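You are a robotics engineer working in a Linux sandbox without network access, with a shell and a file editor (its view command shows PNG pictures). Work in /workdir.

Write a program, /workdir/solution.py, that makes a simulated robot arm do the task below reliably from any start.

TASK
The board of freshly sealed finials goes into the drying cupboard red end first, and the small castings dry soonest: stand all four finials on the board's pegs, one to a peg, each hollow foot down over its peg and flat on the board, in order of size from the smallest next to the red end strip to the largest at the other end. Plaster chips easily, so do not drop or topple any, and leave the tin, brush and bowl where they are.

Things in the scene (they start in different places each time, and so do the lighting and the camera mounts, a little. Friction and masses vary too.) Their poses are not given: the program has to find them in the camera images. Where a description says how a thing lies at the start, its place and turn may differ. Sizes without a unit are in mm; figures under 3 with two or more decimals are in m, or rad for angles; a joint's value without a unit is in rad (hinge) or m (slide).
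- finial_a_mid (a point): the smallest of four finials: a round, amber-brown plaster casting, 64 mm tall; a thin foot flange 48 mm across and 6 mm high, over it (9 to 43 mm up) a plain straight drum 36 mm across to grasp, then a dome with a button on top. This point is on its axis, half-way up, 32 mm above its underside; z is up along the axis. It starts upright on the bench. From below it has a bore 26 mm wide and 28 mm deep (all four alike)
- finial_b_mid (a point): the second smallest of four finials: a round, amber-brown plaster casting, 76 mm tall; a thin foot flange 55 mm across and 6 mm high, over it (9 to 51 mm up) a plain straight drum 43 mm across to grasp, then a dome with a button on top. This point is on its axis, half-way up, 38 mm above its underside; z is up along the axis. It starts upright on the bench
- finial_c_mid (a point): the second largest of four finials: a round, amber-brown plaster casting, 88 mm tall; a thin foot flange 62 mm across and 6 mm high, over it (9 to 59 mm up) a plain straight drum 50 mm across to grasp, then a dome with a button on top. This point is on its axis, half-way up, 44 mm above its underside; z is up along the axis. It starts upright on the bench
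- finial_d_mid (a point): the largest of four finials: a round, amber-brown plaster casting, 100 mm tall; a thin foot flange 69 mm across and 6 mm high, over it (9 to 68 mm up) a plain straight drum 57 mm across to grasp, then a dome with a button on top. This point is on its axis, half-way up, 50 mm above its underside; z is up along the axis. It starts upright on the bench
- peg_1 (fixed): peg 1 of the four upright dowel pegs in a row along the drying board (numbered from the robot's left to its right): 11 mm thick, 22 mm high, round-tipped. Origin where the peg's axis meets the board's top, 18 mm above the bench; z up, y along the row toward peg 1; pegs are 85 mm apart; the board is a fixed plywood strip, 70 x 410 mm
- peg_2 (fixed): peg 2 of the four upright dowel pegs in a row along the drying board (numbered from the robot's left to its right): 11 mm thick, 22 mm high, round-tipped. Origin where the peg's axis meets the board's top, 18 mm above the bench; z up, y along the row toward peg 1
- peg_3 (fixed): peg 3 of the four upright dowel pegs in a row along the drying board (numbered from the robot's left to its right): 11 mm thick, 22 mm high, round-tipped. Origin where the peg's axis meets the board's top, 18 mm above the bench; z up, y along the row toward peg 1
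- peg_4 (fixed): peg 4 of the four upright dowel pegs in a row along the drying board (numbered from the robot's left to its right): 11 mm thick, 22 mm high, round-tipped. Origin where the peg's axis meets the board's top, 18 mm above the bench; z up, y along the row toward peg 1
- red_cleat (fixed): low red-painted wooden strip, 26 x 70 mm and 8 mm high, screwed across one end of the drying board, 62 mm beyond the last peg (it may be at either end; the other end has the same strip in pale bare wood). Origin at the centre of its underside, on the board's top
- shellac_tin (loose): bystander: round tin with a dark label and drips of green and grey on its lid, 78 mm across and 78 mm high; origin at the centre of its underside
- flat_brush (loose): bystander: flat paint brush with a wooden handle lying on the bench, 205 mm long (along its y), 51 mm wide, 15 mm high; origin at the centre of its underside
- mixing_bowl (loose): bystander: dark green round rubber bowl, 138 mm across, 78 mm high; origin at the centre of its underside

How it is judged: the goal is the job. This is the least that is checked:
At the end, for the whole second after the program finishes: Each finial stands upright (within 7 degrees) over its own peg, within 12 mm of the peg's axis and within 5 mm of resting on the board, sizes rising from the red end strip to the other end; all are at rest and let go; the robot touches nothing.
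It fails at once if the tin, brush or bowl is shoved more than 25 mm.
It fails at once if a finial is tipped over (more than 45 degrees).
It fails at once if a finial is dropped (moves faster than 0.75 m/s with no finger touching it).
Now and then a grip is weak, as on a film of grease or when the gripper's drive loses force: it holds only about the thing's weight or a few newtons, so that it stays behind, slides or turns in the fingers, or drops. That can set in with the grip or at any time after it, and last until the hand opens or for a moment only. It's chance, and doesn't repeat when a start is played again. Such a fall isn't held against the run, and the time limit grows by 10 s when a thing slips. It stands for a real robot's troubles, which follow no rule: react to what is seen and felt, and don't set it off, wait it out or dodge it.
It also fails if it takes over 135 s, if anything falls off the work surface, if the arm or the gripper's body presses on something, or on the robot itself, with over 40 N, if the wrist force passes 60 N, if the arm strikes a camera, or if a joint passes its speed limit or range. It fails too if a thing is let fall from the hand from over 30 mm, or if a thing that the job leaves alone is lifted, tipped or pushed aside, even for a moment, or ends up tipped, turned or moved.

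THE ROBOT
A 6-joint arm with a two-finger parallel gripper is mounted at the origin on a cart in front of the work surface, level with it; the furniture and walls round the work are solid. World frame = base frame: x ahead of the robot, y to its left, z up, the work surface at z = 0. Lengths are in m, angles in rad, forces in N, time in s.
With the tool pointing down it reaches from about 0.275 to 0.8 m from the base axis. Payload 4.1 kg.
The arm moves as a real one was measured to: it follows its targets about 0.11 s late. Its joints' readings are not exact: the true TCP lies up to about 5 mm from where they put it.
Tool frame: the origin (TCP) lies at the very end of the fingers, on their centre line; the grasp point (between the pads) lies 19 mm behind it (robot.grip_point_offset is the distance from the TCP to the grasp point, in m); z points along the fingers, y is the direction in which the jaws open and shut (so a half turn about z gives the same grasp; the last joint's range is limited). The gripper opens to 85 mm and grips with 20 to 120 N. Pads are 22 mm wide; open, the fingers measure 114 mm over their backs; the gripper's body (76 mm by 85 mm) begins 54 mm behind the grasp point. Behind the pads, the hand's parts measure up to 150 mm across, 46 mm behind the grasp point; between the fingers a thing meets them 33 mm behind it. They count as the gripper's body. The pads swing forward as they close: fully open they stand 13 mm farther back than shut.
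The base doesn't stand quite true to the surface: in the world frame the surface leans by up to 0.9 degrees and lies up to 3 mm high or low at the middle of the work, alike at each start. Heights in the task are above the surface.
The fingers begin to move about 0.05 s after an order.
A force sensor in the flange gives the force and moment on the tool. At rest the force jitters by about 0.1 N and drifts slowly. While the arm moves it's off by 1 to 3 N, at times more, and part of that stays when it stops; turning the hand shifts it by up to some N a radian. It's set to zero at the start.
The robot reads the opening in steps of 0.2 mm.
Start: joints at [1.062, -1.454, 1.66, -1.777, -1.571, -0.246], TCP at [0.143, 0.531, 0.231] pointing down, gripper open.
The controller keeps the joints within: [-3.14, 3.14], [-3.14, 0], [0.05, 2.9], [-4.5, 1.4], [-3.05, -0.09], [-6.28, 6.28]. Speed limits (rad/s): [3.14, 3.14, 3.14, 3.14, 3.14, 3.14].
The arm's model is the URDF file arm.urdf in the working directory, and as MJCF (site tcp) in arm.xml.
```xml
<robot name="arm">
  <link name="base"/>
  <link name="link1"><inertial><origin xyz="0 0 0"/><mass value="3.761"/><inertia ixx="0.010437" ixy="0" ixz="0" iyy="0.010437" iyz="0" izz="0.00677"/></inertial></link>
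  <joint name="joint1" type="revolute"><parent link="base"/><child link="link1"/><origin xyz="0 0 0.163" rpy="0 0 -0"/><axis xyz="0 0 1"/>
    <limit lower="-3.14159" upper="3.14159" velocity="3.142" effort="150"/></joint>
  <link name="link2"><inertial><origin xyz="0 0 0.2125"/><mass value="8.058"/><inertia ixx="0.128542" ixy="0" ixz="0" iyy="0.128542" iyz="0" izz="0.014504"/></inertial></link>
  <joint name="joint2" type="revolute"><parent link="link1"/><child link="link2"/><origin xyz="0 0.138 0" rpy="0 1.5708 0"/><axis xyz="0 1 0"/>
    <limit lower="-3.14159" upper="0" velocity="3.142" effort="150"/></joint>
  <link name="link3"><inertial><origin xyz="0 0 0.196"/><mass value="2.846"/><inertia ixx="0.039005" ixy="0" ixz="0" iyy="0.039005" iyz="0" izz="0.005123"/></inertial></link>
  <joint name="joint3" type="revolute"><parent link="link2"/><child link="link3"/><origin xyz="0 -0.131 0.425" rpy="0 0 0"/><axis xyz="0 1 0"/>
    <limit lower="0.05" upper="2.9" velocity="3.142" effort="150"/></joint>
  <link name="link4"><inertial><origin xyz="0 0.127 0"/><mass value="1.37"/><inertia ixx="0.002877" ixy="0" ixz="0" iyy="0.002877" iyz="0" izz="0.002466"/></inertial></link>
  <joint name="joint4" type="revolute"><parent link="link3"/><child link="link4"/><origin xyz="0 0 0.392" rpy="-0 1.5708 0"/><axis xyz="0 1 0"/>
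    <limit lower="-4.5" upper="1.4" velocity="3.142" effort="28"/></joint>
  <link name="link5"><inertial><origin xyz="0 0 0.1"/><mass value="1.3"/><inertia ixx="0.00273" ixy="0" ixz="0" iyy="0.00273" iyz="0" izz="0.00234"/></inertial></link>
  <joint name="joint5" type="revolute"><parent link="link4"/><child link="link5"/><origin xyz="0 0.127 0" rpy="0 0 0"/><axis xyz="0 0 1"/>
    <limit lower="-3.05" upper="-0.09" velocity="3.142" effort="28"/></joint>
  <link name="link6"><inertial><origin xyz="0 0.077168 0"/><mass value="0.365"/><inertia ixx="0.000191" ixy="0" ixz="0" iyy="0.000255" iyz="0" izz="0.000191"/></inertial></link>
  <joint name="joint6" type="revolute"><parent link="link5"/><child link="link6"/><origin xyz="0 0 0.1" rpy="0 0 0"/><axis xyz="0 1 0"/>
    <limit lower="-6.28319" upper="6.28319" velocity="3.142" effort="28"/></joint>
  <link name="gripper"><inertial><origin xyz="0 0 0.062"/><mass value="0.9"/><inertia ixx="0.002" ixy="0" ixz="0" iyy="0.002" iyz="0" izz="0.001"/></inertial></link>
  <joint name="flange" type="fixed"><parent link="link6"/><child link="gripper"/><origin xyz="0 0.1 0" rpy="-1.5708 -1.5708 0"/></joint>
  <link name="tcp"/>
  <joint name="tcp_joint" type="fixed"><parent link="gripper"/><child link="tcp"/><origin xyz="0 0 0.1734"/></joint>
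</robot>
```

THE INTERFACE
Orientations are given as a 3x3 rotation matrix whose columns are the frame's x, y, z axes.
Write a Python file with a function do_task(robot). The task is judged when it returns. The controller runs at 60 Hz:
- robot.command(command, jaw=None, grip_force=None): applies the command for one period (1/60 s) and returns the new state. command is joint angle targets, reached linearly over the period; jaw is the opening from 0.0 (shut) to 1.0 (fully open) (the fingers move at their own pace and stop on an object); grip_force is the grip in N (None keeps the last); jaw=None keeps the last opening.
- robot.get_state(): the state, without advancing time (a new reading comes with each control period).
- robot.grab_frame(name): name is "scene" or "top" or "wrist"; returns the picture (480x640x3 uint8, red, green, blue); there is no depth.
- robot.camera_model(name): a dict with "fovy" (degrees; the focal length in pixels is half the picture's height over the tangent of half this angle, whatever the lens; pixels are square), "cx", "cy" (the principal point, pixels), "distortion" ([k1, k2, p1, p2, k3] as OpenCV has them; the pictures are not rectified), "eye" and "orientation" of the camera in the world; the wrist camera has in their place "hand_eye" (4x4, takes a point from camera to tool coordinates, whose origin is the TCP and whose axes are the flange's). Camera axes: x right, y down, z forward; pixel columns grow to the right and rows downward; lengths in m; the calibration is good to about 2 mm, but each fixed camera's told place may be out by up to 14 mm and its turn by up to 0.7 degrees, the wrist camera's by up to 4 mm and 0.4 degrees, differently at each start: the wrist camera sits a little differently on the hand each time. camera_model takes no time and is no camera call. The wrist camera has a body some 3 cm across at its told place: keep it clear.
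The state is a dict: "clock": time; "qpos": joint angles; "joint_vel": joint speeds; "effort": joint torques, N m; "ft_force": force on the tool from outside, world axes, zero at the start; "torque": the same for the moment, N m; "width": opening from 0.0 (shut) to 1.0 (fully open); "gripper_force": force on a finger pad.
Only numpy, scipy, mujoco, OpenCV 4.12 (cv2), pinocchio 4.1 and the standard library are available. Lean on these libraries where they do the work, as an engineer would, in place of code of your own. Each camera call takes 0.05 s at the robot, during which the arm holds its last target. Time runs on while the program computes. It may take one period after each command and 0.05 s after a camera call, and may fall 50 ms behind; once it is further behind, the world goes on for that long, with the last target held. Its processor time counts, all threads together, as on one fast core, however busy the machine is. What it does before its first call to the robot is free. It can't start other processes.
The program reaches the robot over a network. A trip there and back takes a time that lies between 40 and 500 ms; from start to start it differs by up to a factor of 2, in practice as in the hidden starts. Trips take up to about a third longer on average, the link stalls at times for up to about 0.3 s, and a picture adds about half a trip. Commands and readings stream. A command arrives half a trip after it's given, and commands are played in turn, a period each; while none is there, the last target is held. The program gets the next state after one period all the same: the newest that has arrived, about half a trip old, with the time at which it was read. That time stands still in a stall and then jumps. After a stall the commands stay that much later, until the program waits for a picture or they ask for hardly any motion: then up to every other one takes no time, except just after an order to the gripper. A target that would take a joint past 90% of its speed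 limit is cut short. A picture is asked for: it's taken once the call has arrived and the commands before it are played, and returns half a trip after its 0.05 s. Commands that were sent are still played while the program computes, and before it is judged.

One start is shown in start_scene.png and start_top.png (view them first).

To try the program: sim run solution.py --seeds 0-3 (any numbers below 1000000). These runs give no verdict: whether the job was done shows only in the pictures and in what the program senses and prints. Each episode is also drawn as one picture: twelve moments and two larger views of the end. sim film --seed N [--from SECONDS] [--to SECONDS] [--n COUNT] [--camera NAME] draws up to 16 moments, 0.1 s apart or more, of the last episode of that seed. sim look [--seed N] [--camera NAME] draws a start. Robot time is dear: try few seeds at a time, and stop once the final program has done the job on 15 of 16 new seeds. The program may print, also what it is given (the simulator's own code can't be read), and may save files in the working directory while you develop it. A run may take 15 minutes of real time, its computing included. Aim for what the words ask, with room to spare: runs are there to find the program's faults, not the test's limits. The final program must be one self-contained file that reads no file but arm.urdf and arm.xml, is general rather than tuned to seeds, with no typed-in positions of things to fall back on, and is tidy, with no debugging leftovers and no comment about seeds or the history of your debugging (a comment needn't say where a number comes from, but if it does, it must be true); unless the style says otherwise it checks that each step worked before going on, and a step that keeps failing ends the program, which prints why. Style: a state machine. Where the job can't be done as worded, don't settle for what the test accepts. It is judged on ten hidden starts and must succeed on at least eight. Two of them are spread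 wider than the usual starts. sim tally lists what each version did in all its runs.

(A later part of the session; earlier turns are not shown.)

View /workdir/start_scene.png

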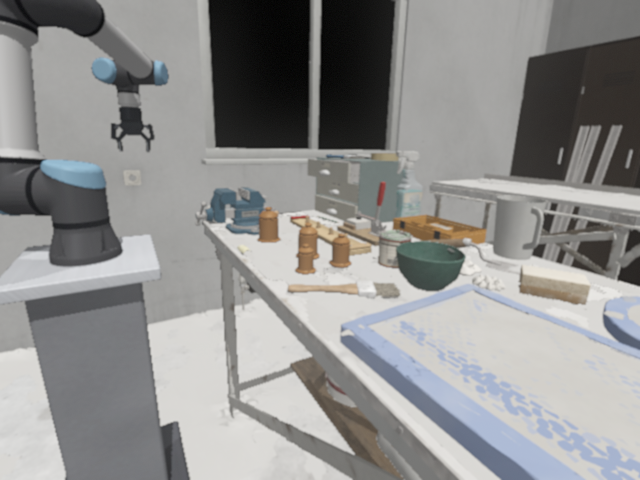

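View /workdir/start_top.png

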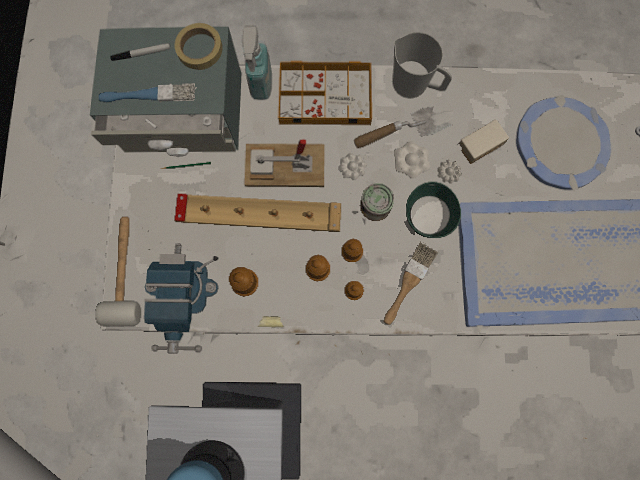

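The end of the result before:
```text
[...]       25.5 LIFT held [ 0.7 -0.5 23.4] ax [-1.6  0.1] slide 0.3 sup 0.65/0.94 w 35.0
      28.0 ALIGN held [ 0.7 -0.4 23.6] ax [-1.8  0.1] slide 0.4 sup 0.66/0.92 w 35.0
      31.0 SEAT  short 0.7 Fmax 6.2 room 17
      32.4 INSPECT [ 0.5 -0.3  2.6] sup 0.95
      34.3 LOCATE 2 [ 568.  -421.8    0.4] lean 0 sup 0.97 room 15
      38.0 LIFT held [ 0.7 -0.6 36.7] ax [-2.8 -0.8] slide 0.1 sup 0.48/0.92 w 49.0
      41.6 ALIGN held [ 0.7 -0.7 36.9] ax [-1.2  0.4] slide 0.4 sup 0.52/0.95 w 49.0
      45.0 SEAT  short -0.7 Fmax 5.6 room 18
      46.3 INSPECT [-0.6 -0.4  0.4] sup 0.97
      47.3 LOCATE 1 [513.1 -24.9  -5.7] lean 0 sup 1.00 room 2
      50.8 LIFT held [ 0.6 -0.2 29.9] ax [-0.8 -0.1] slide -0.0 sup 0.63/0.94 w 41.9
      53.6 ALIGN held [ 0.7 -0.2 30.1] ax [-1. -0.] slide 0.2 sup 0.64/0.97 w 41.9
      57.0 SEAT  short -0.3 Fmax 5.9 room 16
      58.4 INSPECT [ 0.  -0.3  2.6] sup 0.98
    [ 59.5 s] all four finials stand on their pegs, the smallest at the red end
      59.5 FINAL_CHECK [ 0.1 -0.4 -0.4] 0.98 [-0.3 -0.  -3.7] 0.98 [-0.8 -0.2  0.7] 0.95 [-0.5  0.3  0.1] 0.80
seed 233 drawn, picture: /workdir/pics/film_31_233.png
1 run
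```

```bash
cd /workdir; sim run solution.py --seeds 1000-1007
```

```text
seed 1000: ran (59.06 s, 0.78 s of it while the program computed)
  peaks (forces smoothed over 0.04 s; joint_speed as a share of its limit): {'wrist_N': 7.37, 'joint_speed': 0.64}
  printed:
    [ 18.5 s] second largest finial: seated
    [ 30.0 s] largest finial: seated
    [ 42.7 s] smallest finial: seated
    [ 56.1 s] second smallest finial: seated
    [ 57.6 s] all four finials stand on their pegs, the smallest at the red end
seed 1001: ran (59.63 s, 1.17 s of it while the program computed)
  peaks (forces smoothed over 0.04 s; joint_speed as a share of its limit): {'wrist_N': 7.87, 'joint_speed': 0.66}
  printed:
    [ 19.6 s] second largest finial: seated
    [ 31.8 s] largest finial: seated
    [ 43.7 s] smallest finial: seated
    [ 57.1 s] second smallest finial: seated
    [ 58.3 s] all four finials stand on their pegs, the smallest at the red end
seed 1002: ran (64.07 s, 0.68 s of it while the program computed)
  peaks (forces smoothed over 0.04 s; joint_speed as a share of its limit): {'wrist_N': 9.07, 'joint_speed': 0.71}
  printed:
    [ 15.6 s] largest finial: it stopped short of the board
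    [ 21.3 s] largest finial: seated
    [ 32.4 s] second largest finial: seated
    [ 46.5 s] second smallest finial: seated
    [ 61.4 s] smallest finial: seated
    [ 62.7 s] all four finials stand on their pegs, the smallest at the red end
seed 1003: ran (68.63 s, 0.79 s of it while the program computed)
  peaks (forces smoothed over 0.04 s; joint_speed as a share of its limit): {'wrist_N': 8.37, 'joint_speed': 0.6}
  printed:
    [ 17.2 s] second largest finial: seated
    [ 29.0 s] second smallest finial: seated
    [ 34.2 s] largest finial: it slipped as it was lifted
    [ 50.1 s] largest finial: seated
    [ 65.5 s] smallest finial: seated
    [ 67.2 s] all four finials stand on their pegs, the smallest at the red end
seed 1004: ran (57.12 s, 0.71 s of it while the program computed)
  peaks (forces smoothed over 0.04 s; joint_speed as a share of its limit): {'wrist_N': 6.76, 'joint_speed': 0.63}
  printed:
    [ 17.9 s] smallest finial: seated
    [ 29.2 s] largest finial: seated
    [ 41.6 s] second smallest finial: seated
    [ 53.7 s] second largest finial: seated
    [ 55.7 s] all four finials stand on their pegs, the smallest at the red end
seed 1005: ran (61.59 s, 1.07 s of it while the program computed)
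  peaks (forces smoothed over 0.04 s; joint_speed as a share of its limit): {'wrist_N': 6.76, 'joint_speed': 0.62}
  printed:
    [ 19.3 s] smallest finial: seated
    [ 31.5 s] second largest finial: seated
    [ 44.2 s] second smallest finial: seated
    [ 58.1 s] largest finial: seated
    [ 60.2 s] all four finials stand on their pegs, the smallest at the red end
seed 1006: ran (60.56 s, 0.72 s of it while the program computed)
  peaks (forces smoothed over 0.04 s; joint_speed as a share of its limit): {'wrist_N': 6.84, 'joint_speed': 0.63}
  printed:
    [ 18.2 s] second largest finial: seated
    [ 30.4 s] smallest finial: seated
    [ 44.8 s] largest finial: seated
    [ 57.0 s] second smallest finial: seated
    [ 59.2 s] all four finials stand on their pegs, the smallest at the red end
seed 1007: ran (60.47 s, 1.02 s of it while the program computed)
  peaks (forces smoothed over 0.04 s; joint_speed as a share of its limit): {'wrist_N': 8.08, 'joint_speed': 0.68}
  printed:
    [ 17.6 s] smallest finial: seated
    [ 30.2 s] second largest finial: seated
    [ 43.5 s] second smallest finial: seated
    [ 57.4 s] largest finial: seated
    [ 59.1 s] all four finials stand on their pegs, the smallest at the red end
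seed 1000 drawn, picture: /workdir/pics/film_39_1000.png
seed 1001 drawn, picture: /workdir/pics/film_39_1001.png
seed 1002 drawn, picture: /workdir/pics/film_39_1002.png
seed 1003 drawn, picture: /workdir/pics/film_39_1003.png
seed 1004 drawn, picture: /workdir/pics/film_39_1004.png
seed 1005 drawn, picture: /workdir/pics/film_39_1005.png
seed 1006 drawn, picture: /workdir/pics/film_39_1006.png
seed 1007 drawn, picture: /workdir/pics/film_39_1007.png
8 run
```

```bash
cd /workdir; sim film --seed 1002 --from 13.2 --to 17 --n 9 --camera wrist; cp $(ls -t pics/* | sed -n 1p) m0.png; sim film --seed 1003 --from 32.8 --to 38 --n 12 --camera wrist; cp $(ls -t pics/* | sed -n 1p) m1.png; python3 -c "
import cv2,numpy as np
I=[cv2.imread(f'pics/film_39_{s}.png')[675:] for s in range(1000,1008)]
cv2.imwrite('m.png',cv2.resize(np.vstack([np.hstack(I[k:k+2]) for k in range(0,8,2)]),None,fx=.8,fy=.8,interpolation=cv2.INTER_AREA))"
```

View /workdir/m0.png

View /workdir/m1.png

View /workdir/m.png

```text
picture: /workdir/pics/part_4_1002.png
picture: /workdir/pics/part_5_1003.png
```

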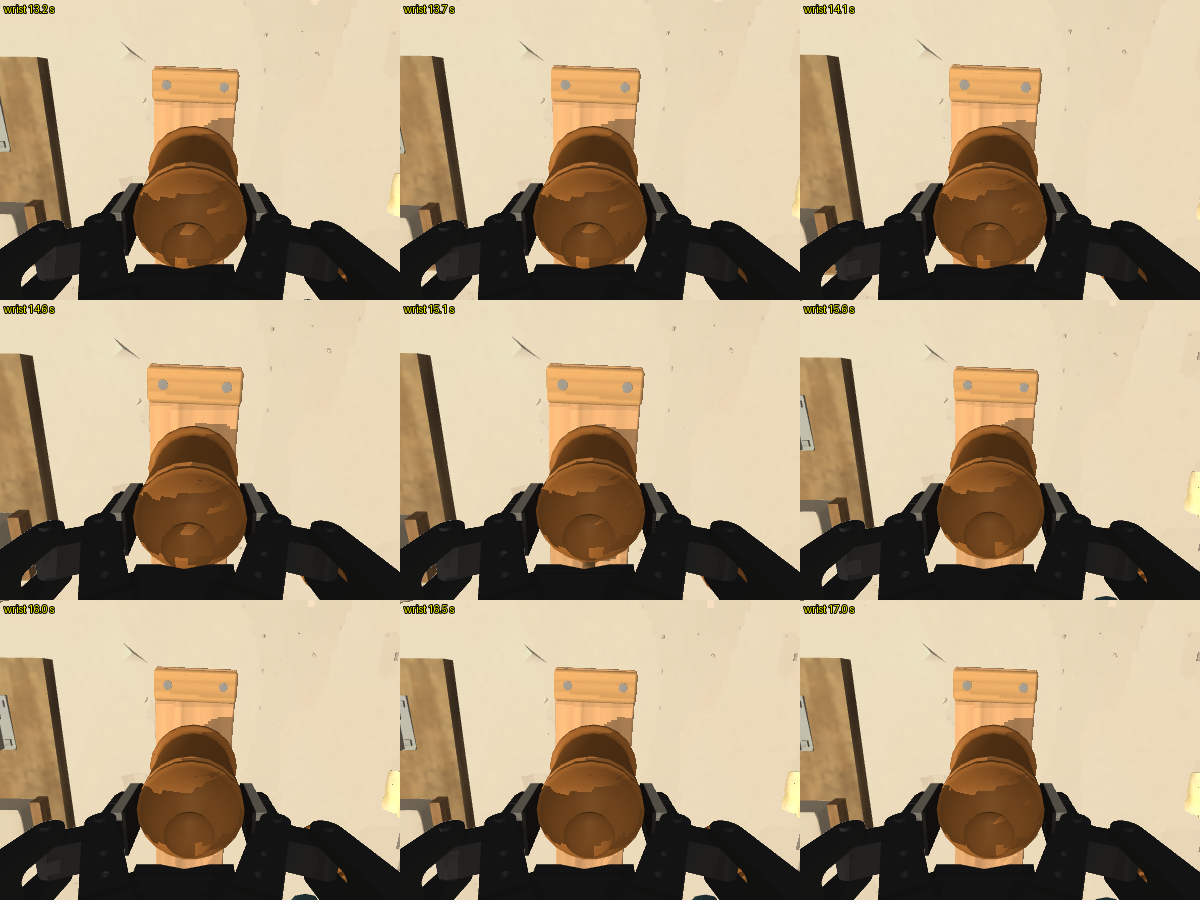

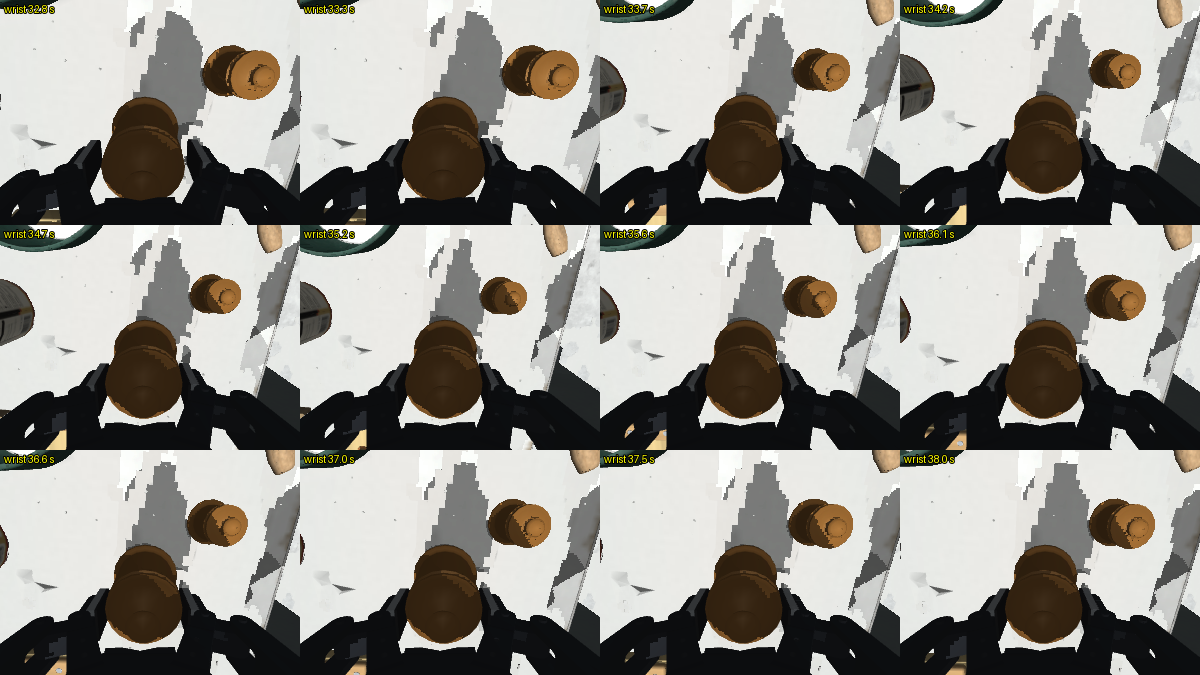

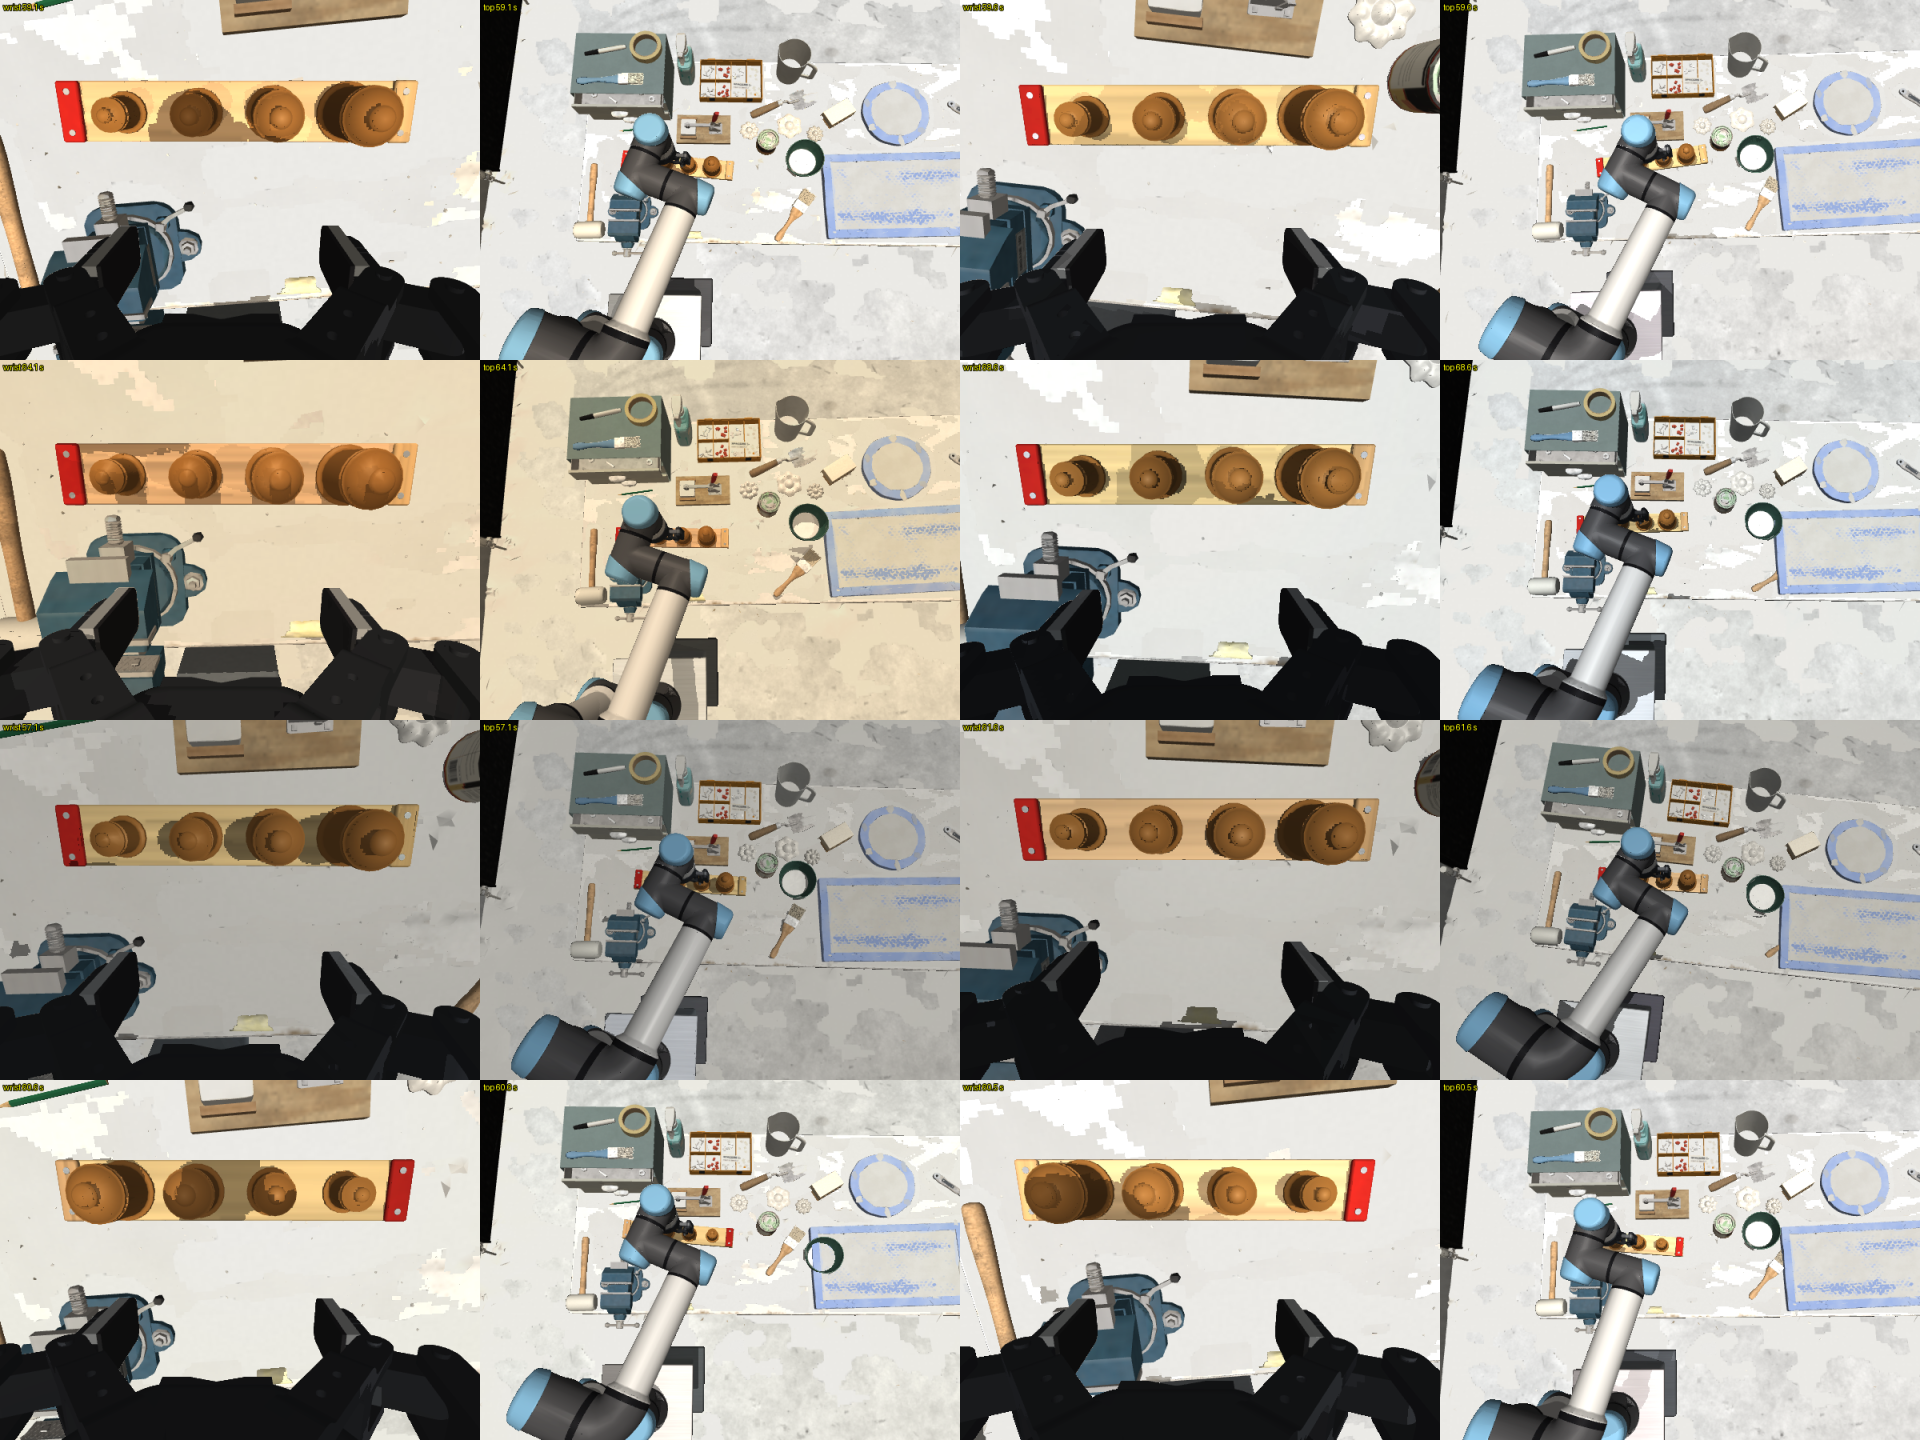

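```bash
cd /workdir; sim run solution.py --seeds 1008-1015 | grep -v -e 'seated$' -e printed -e drawn; python3 -c "
import cv2,numpy as np,glob
I=[cv2.imread(glob.glob(f'pics/film_*_{s}.png')[0])[675:] for s in range(1008,1016)]
cv2.imwrite('m.png',cv2.resize(np.vstack([np.hstack(I[k:k+2]) for k in range(0,8,2)]),None,fx=.8,fy=.8,interpolation=cv2.INTER_AREA))"
```

View /workdir/m.png

```text
seed 1008: ran (68.57 s, 0.61 s of it while the program computed)
  peaks (forces smoothed over 0.04 s; joint_speed as a share of its limit): {'wrist_N': 7.47, 'joint_speed': 0.74}
    [ 21.9 s] smallest finial: it slipped as it was lifted
    [ 67.2 s] all four finials stand on their pegs, the smallest at the red end
seed 1009: ran (57.88 s, 0.69 s of it while the program computed)
  peaks (forces smoothed over 0.04 s; joint_speed as a share of its limit): {'wrist_N': 7.74, 'joint_speed': 0.65}
    [ 56.5 s] all four finials stand on their pegs, the smallest at the red end
seed 1010: ran (58.5 s, 0.88 s of it while the program computed)
  peaks (forces smoothed over 0.04 s; joint_speed as a share of its limit): {'wrist_N': 8.39, 'joint_speed': 0.6}
    [ 57.1 s] all four finials stand on their pegs, the smallest at the red end
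seed 1011: ran (61.58 s, 0.69 s of it while the program computed)
  peaks (forces smoothed over 0.04 s; joint_speed as a share of its limit): {'wrist_N': 7.46, 'joint_speed': 0.63}
    [ 60.2 s] all four finials stand on their pegs, the smallest at the red end
seed 1012: ran (60.72 s, 1.05 s of it while the program computed)
  peaks (forces smoothed over 0.04 s; joint_speed as a share of its limit): {'wrist_N': 8.55, 'joint_speed': 0.68}
    [ 59.3 s] all four finials stand on their pegs, the smallest at the red end
seed 1013: ran (61.14 s, 1.04 s of it while the program computed)
  peaks (forces smoothed over 0.04 s; joint_speed as a share of its limit): {'wrist_N': 9.23, 'joint_speed': 0.71}
    [ 59.7 s] all four finials stand on their pegs, the smallest at the red end
seed 1014: ran (60.58 s, 1.18 s of it while the program computed)
  peaks (forces smoothed over 0.04 s; joint_speed as a share of its limit): {'wrist_N': 7.37, 'joint_speed': 0.67}
    [ 59.1 s] all four finials stand on their pegs, the smallest at the red end
seed 1015: ran (57.22 s, 1.11 s of it while the program computed)
  peaks (forces smoothed over 0.04 s; joint_speed as a share of its limit): {'wrist_N': 7.87, 'joint_speed': 0.6}
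    [ 55.8 s] all four finials stand on their pegs, the smallest at the red end
8 run
```

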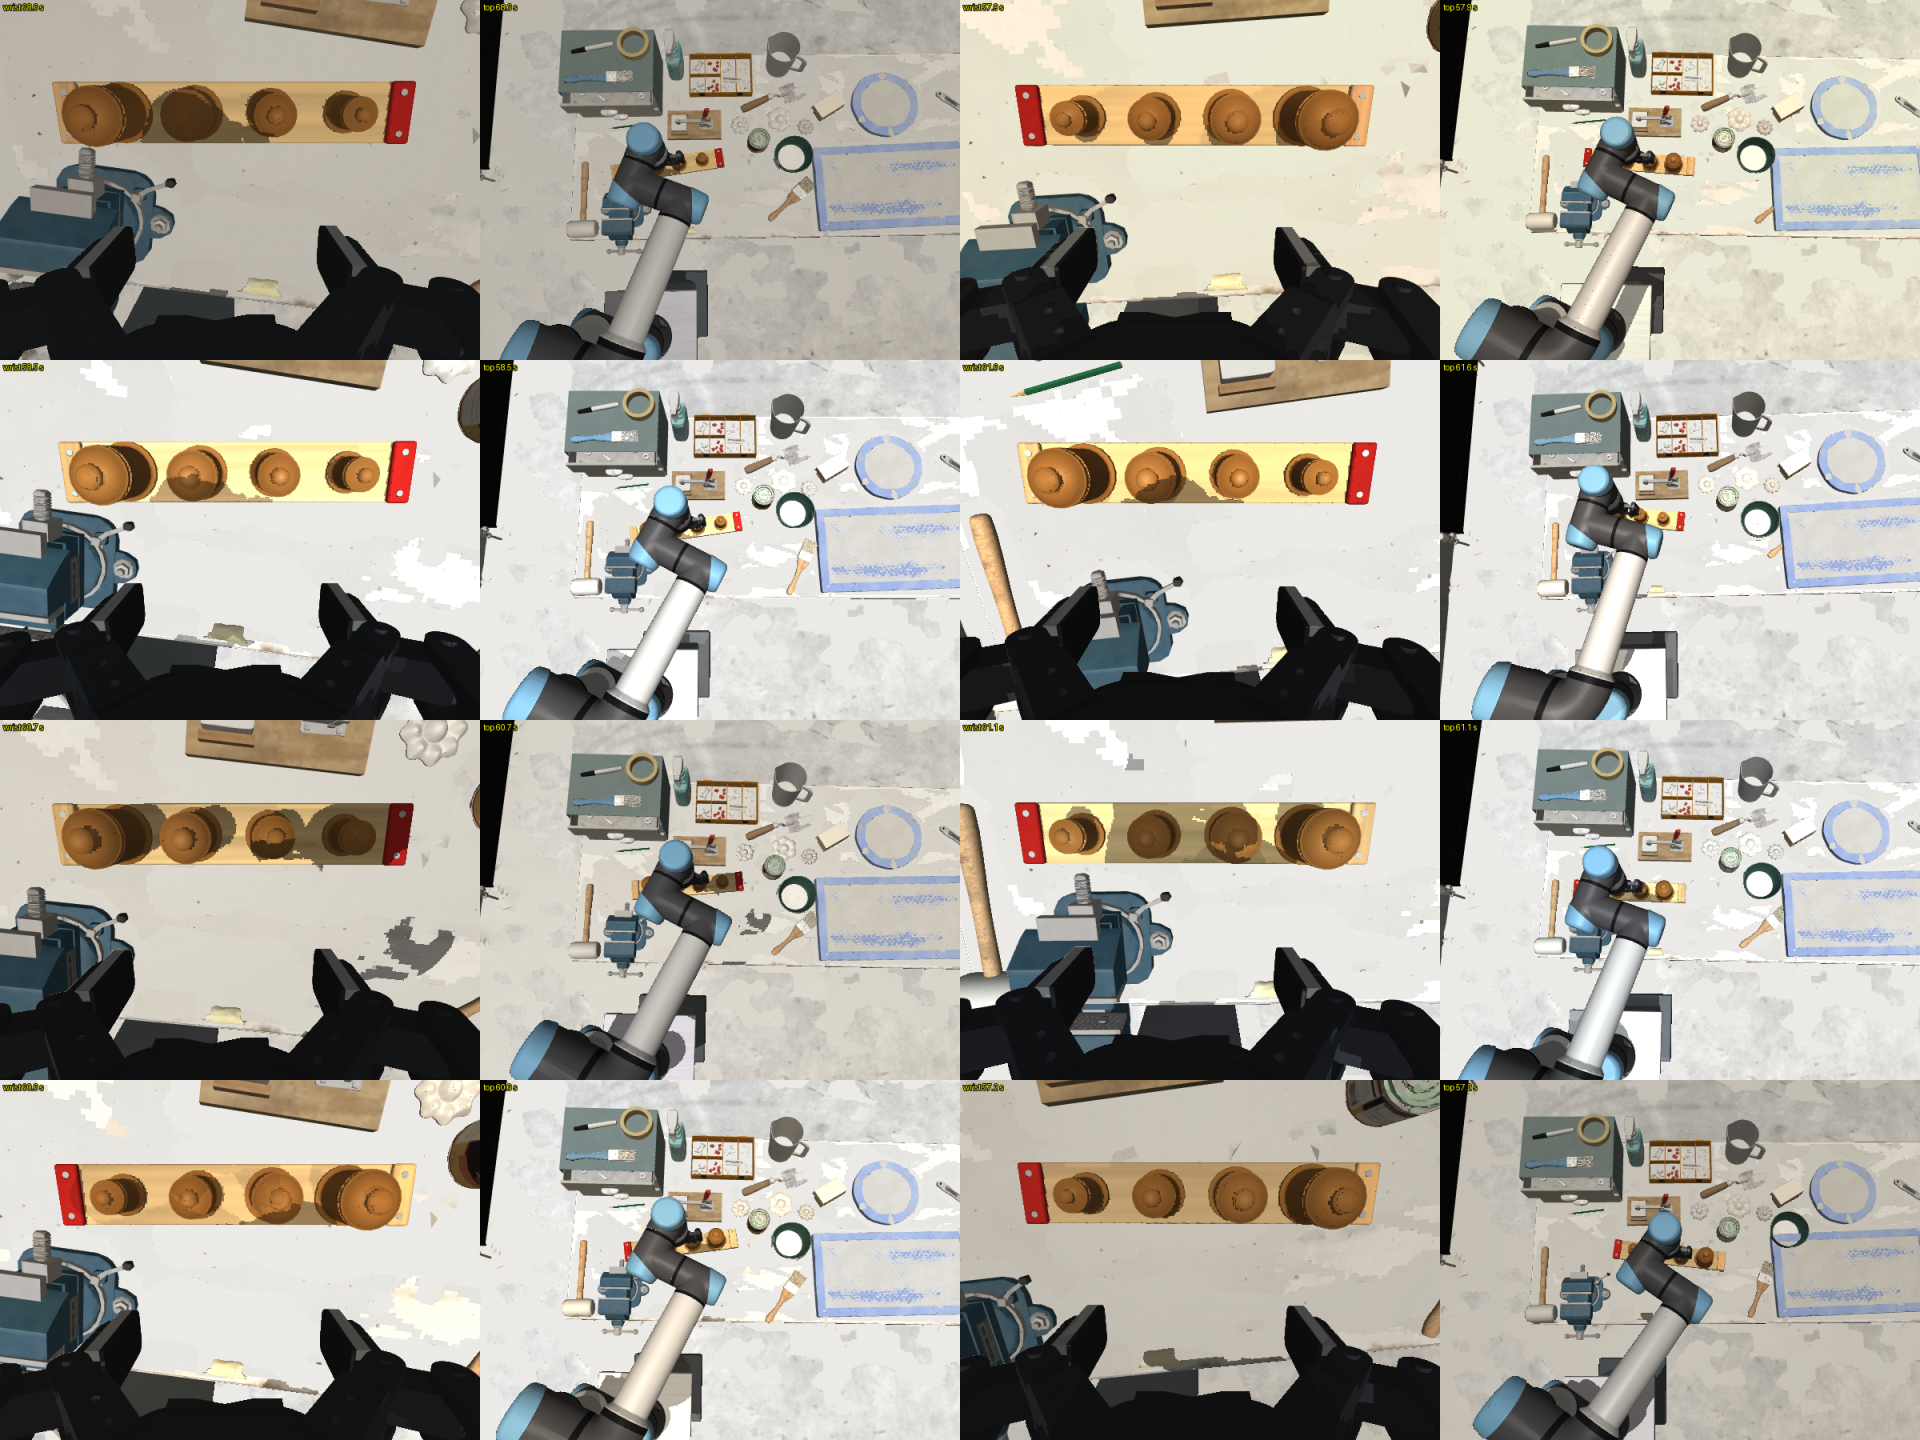

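```bash
cd /workdir; sim film --seed 1008 --from 20.5 --to 27 --n 12 --camera wrist; cp $(ls -t pics/* | sed -n 1p) m0.png
for s in $(seq 1000 1015); do p=$(sim film --seed $s --from 0 --to 200 --n 2 --camera top | sed 's/picture: //'); cp $p dev/be_$s.png; done
python3 -c "
import cv2,numpy as np
o=[]
for s in range(1000,1016):
    I=cv2.imread(f'dev/be_{s}.png'); h,w=I.shape[:2]; w=h*4//3; a,b=I[:,:w],I[:,w:2*w]
    d=np.clip(cv2.absdiff(a,b).astype(int)*3,0,255).astype('u1'); o.append(cv2.resize(cv2.addWeighted(a,.35,d,1,0)[h//4:3*h//4,w*2//5:w*4//5],(400,375)))
print(I.shape); cv2.imwrite('m.png',np.vstack([np.hstack(o[k:k+4]) for k in range(0,16,4)]))"; sim tally; grep -n -i -e seed -e debug -e pickle solution.py; python3 -m pyflakes solution.py 2>&1 | head -3; wc -l solution.py
```

View /workdir/m0.png

View /workdir/m.png

```text
picture: /workdir/pics/part_6_1008.png
(450, 1200, 3)
versions 1-2: 4 runs
version 3, dev/logged.py: 1 runs, on seeds 2; peak wrist force 9 N, highest fall 0 mm, largest shift of a thing to be left alone 0 mm
version 4, dev/logged.py: 4 runs, on seeds 1,4,6,8; peak wrist force 11 N, highest fall 0 mm, largest shift of a thing to be left alone 0 mm
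version 5, dev/logged.py: 1 runs, on seeds 5; peak wrist force 18 N, highest fall 0 mm, largest shift of a thing to be left alone 0 mm
version 6, dev/logged.py: 1 runs, on seeds 3; peak wrist force 11 N, highest fall 2 mm, largest shift of a thing to be left alone 0 mm
version 7, dev/logged.py: 4 runs, on seeds 114,122,138,146; peak wrist force 24 N, highest fall 0 mm, largest shift of a thing to be left alone 0 mm
version 8, dev/logged.py: 4 runs, on seeds 115,122,138,146; peak wrist force 64 N, highest fall 2 mm, largest shift of a thing to be left alone 0 mm
version 9, dev/p2.py: 3 runs, on seeds 115,121,136; peak wrist force 0 N, highest fall 0 mm, largest shift of a thing to be left alone 0 mm
version 10, dev/logged.py: 2 runs, on seeds 7,115; peak wrist force 75 N, highest fall 23 mm, largest shift of a thing to be left alone 0 mm
version 11, dev/logged.py: 4 runs, on seeds 115,209,216,233; peak wrist force 8 N, highest fall 0 mm, largest shift of a thing to be left alone 0 mm
version 12, dev/logged.py: 2 runs, on seeds 207,233; peak wrist force 8 N, highest fall 9 mm, largest shift of a thing to be left alone 0 mm
version 13, dev/logged.py: 1 runs, on seeds 233; peak wrist force 7 N, highest fall 0 mm, largest shift of a thing to be left alone 0 mm
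version 14, solution.py as it stands: 16 runs, on seeds 1000-1015; peak wrist force 9 N, highest fall 0 mm, largest shift of a thing to be left alone 0 mm
1085 solution.py
```

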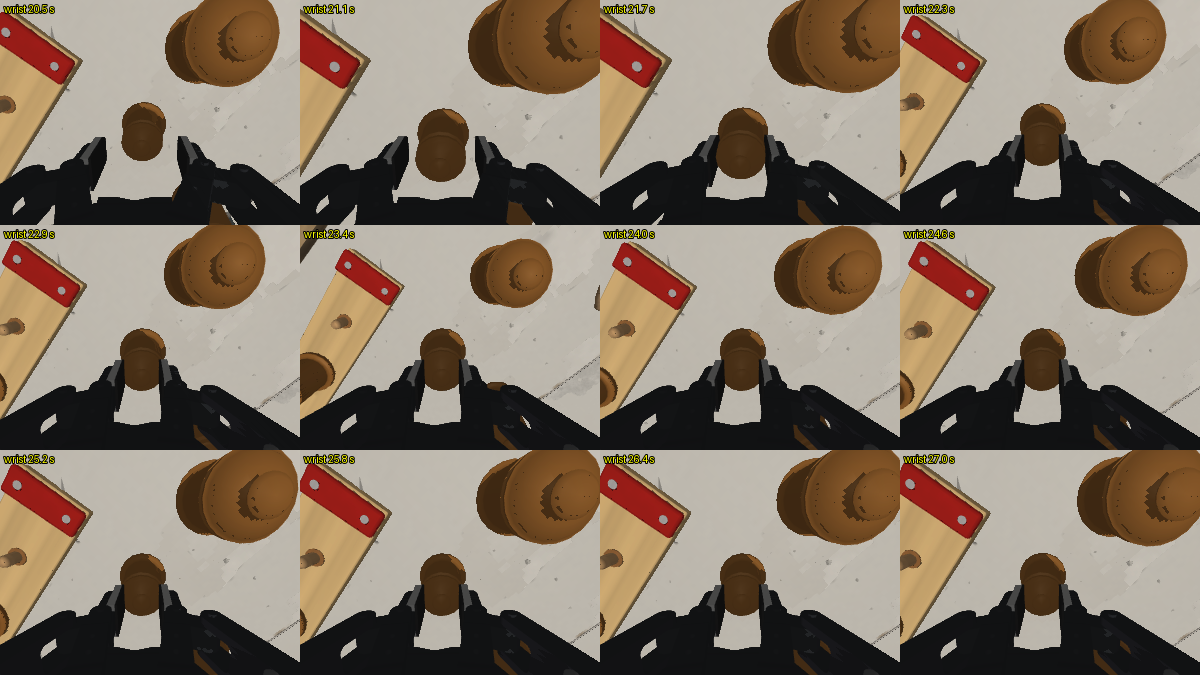

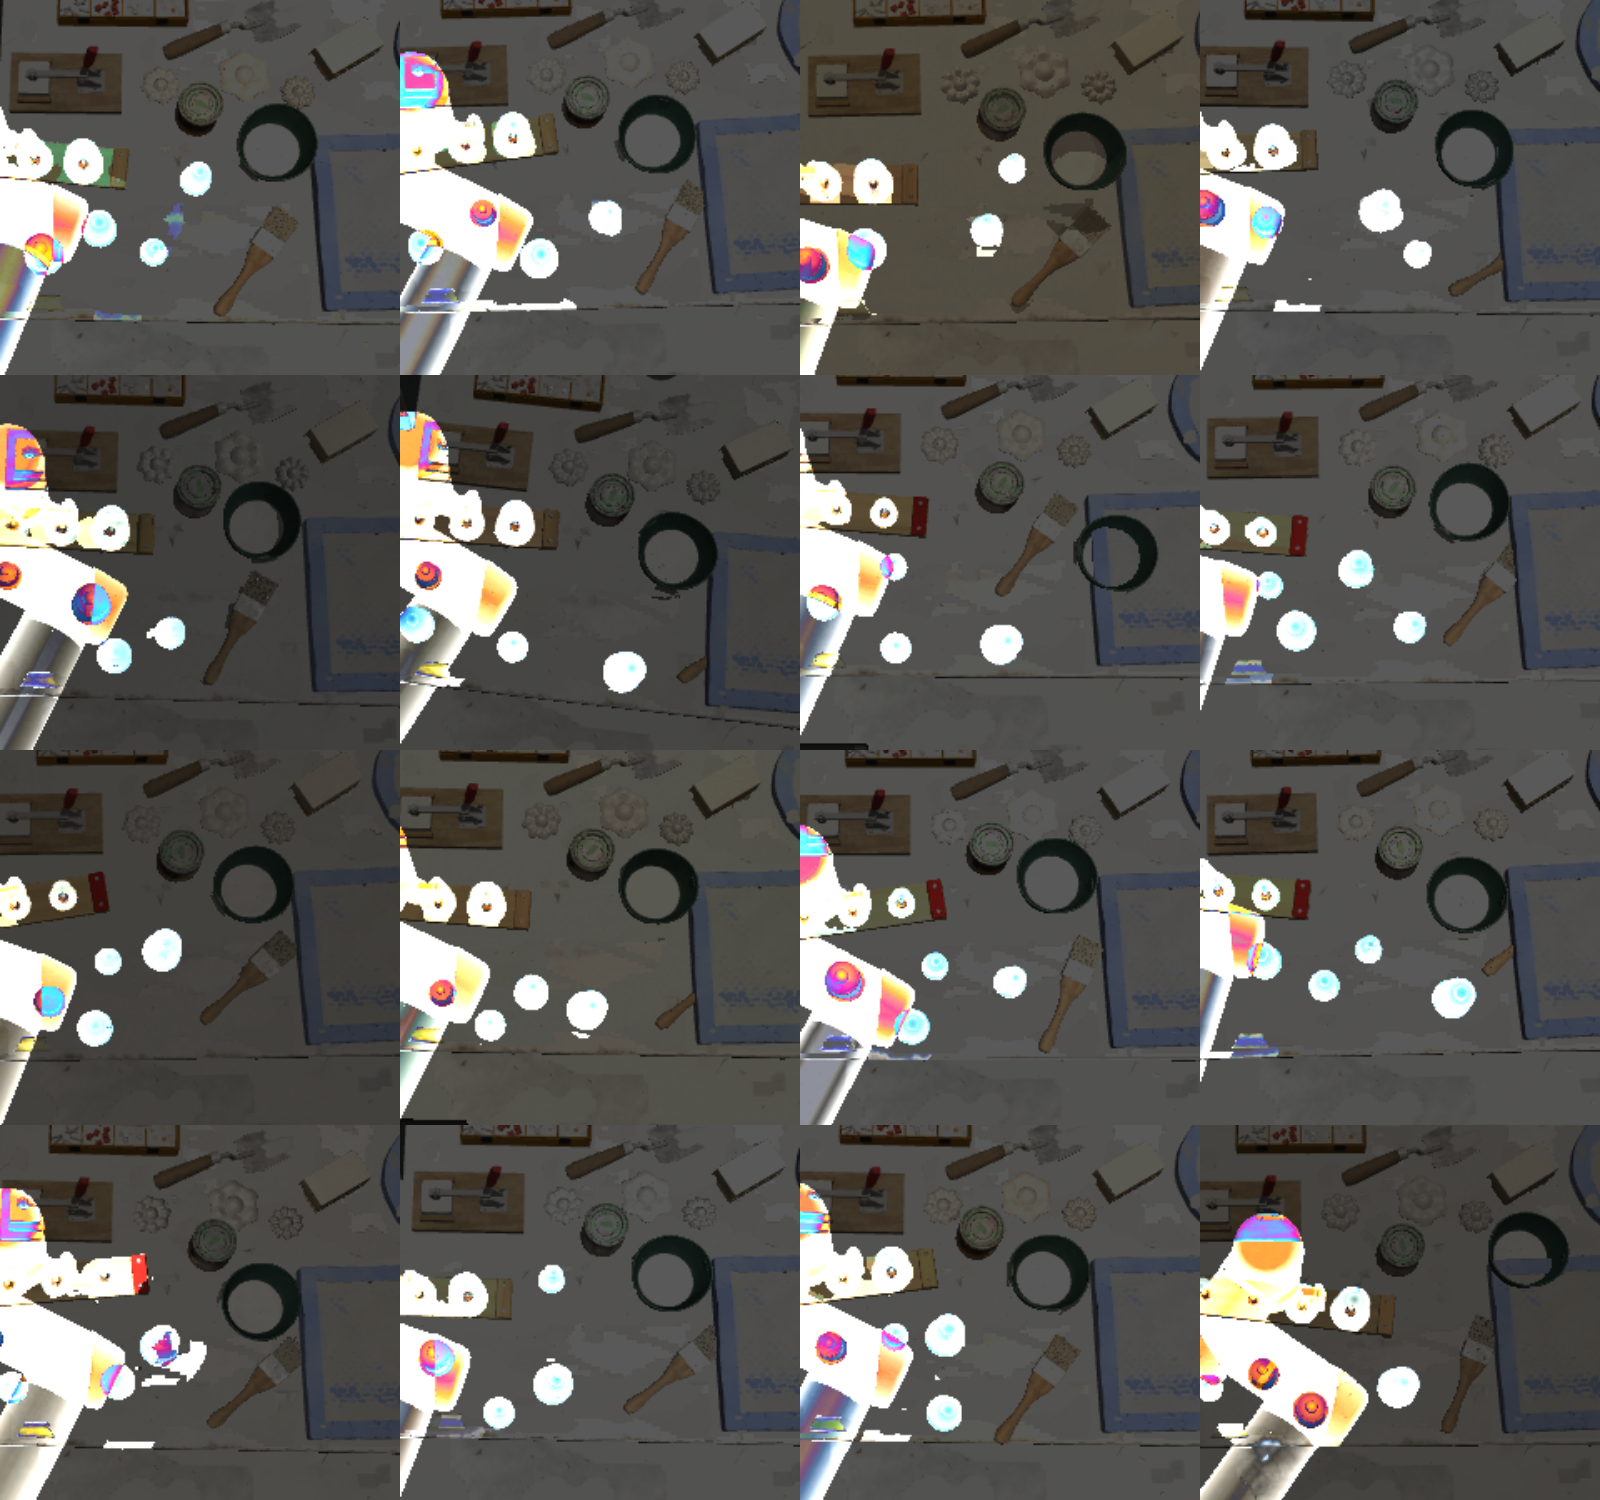

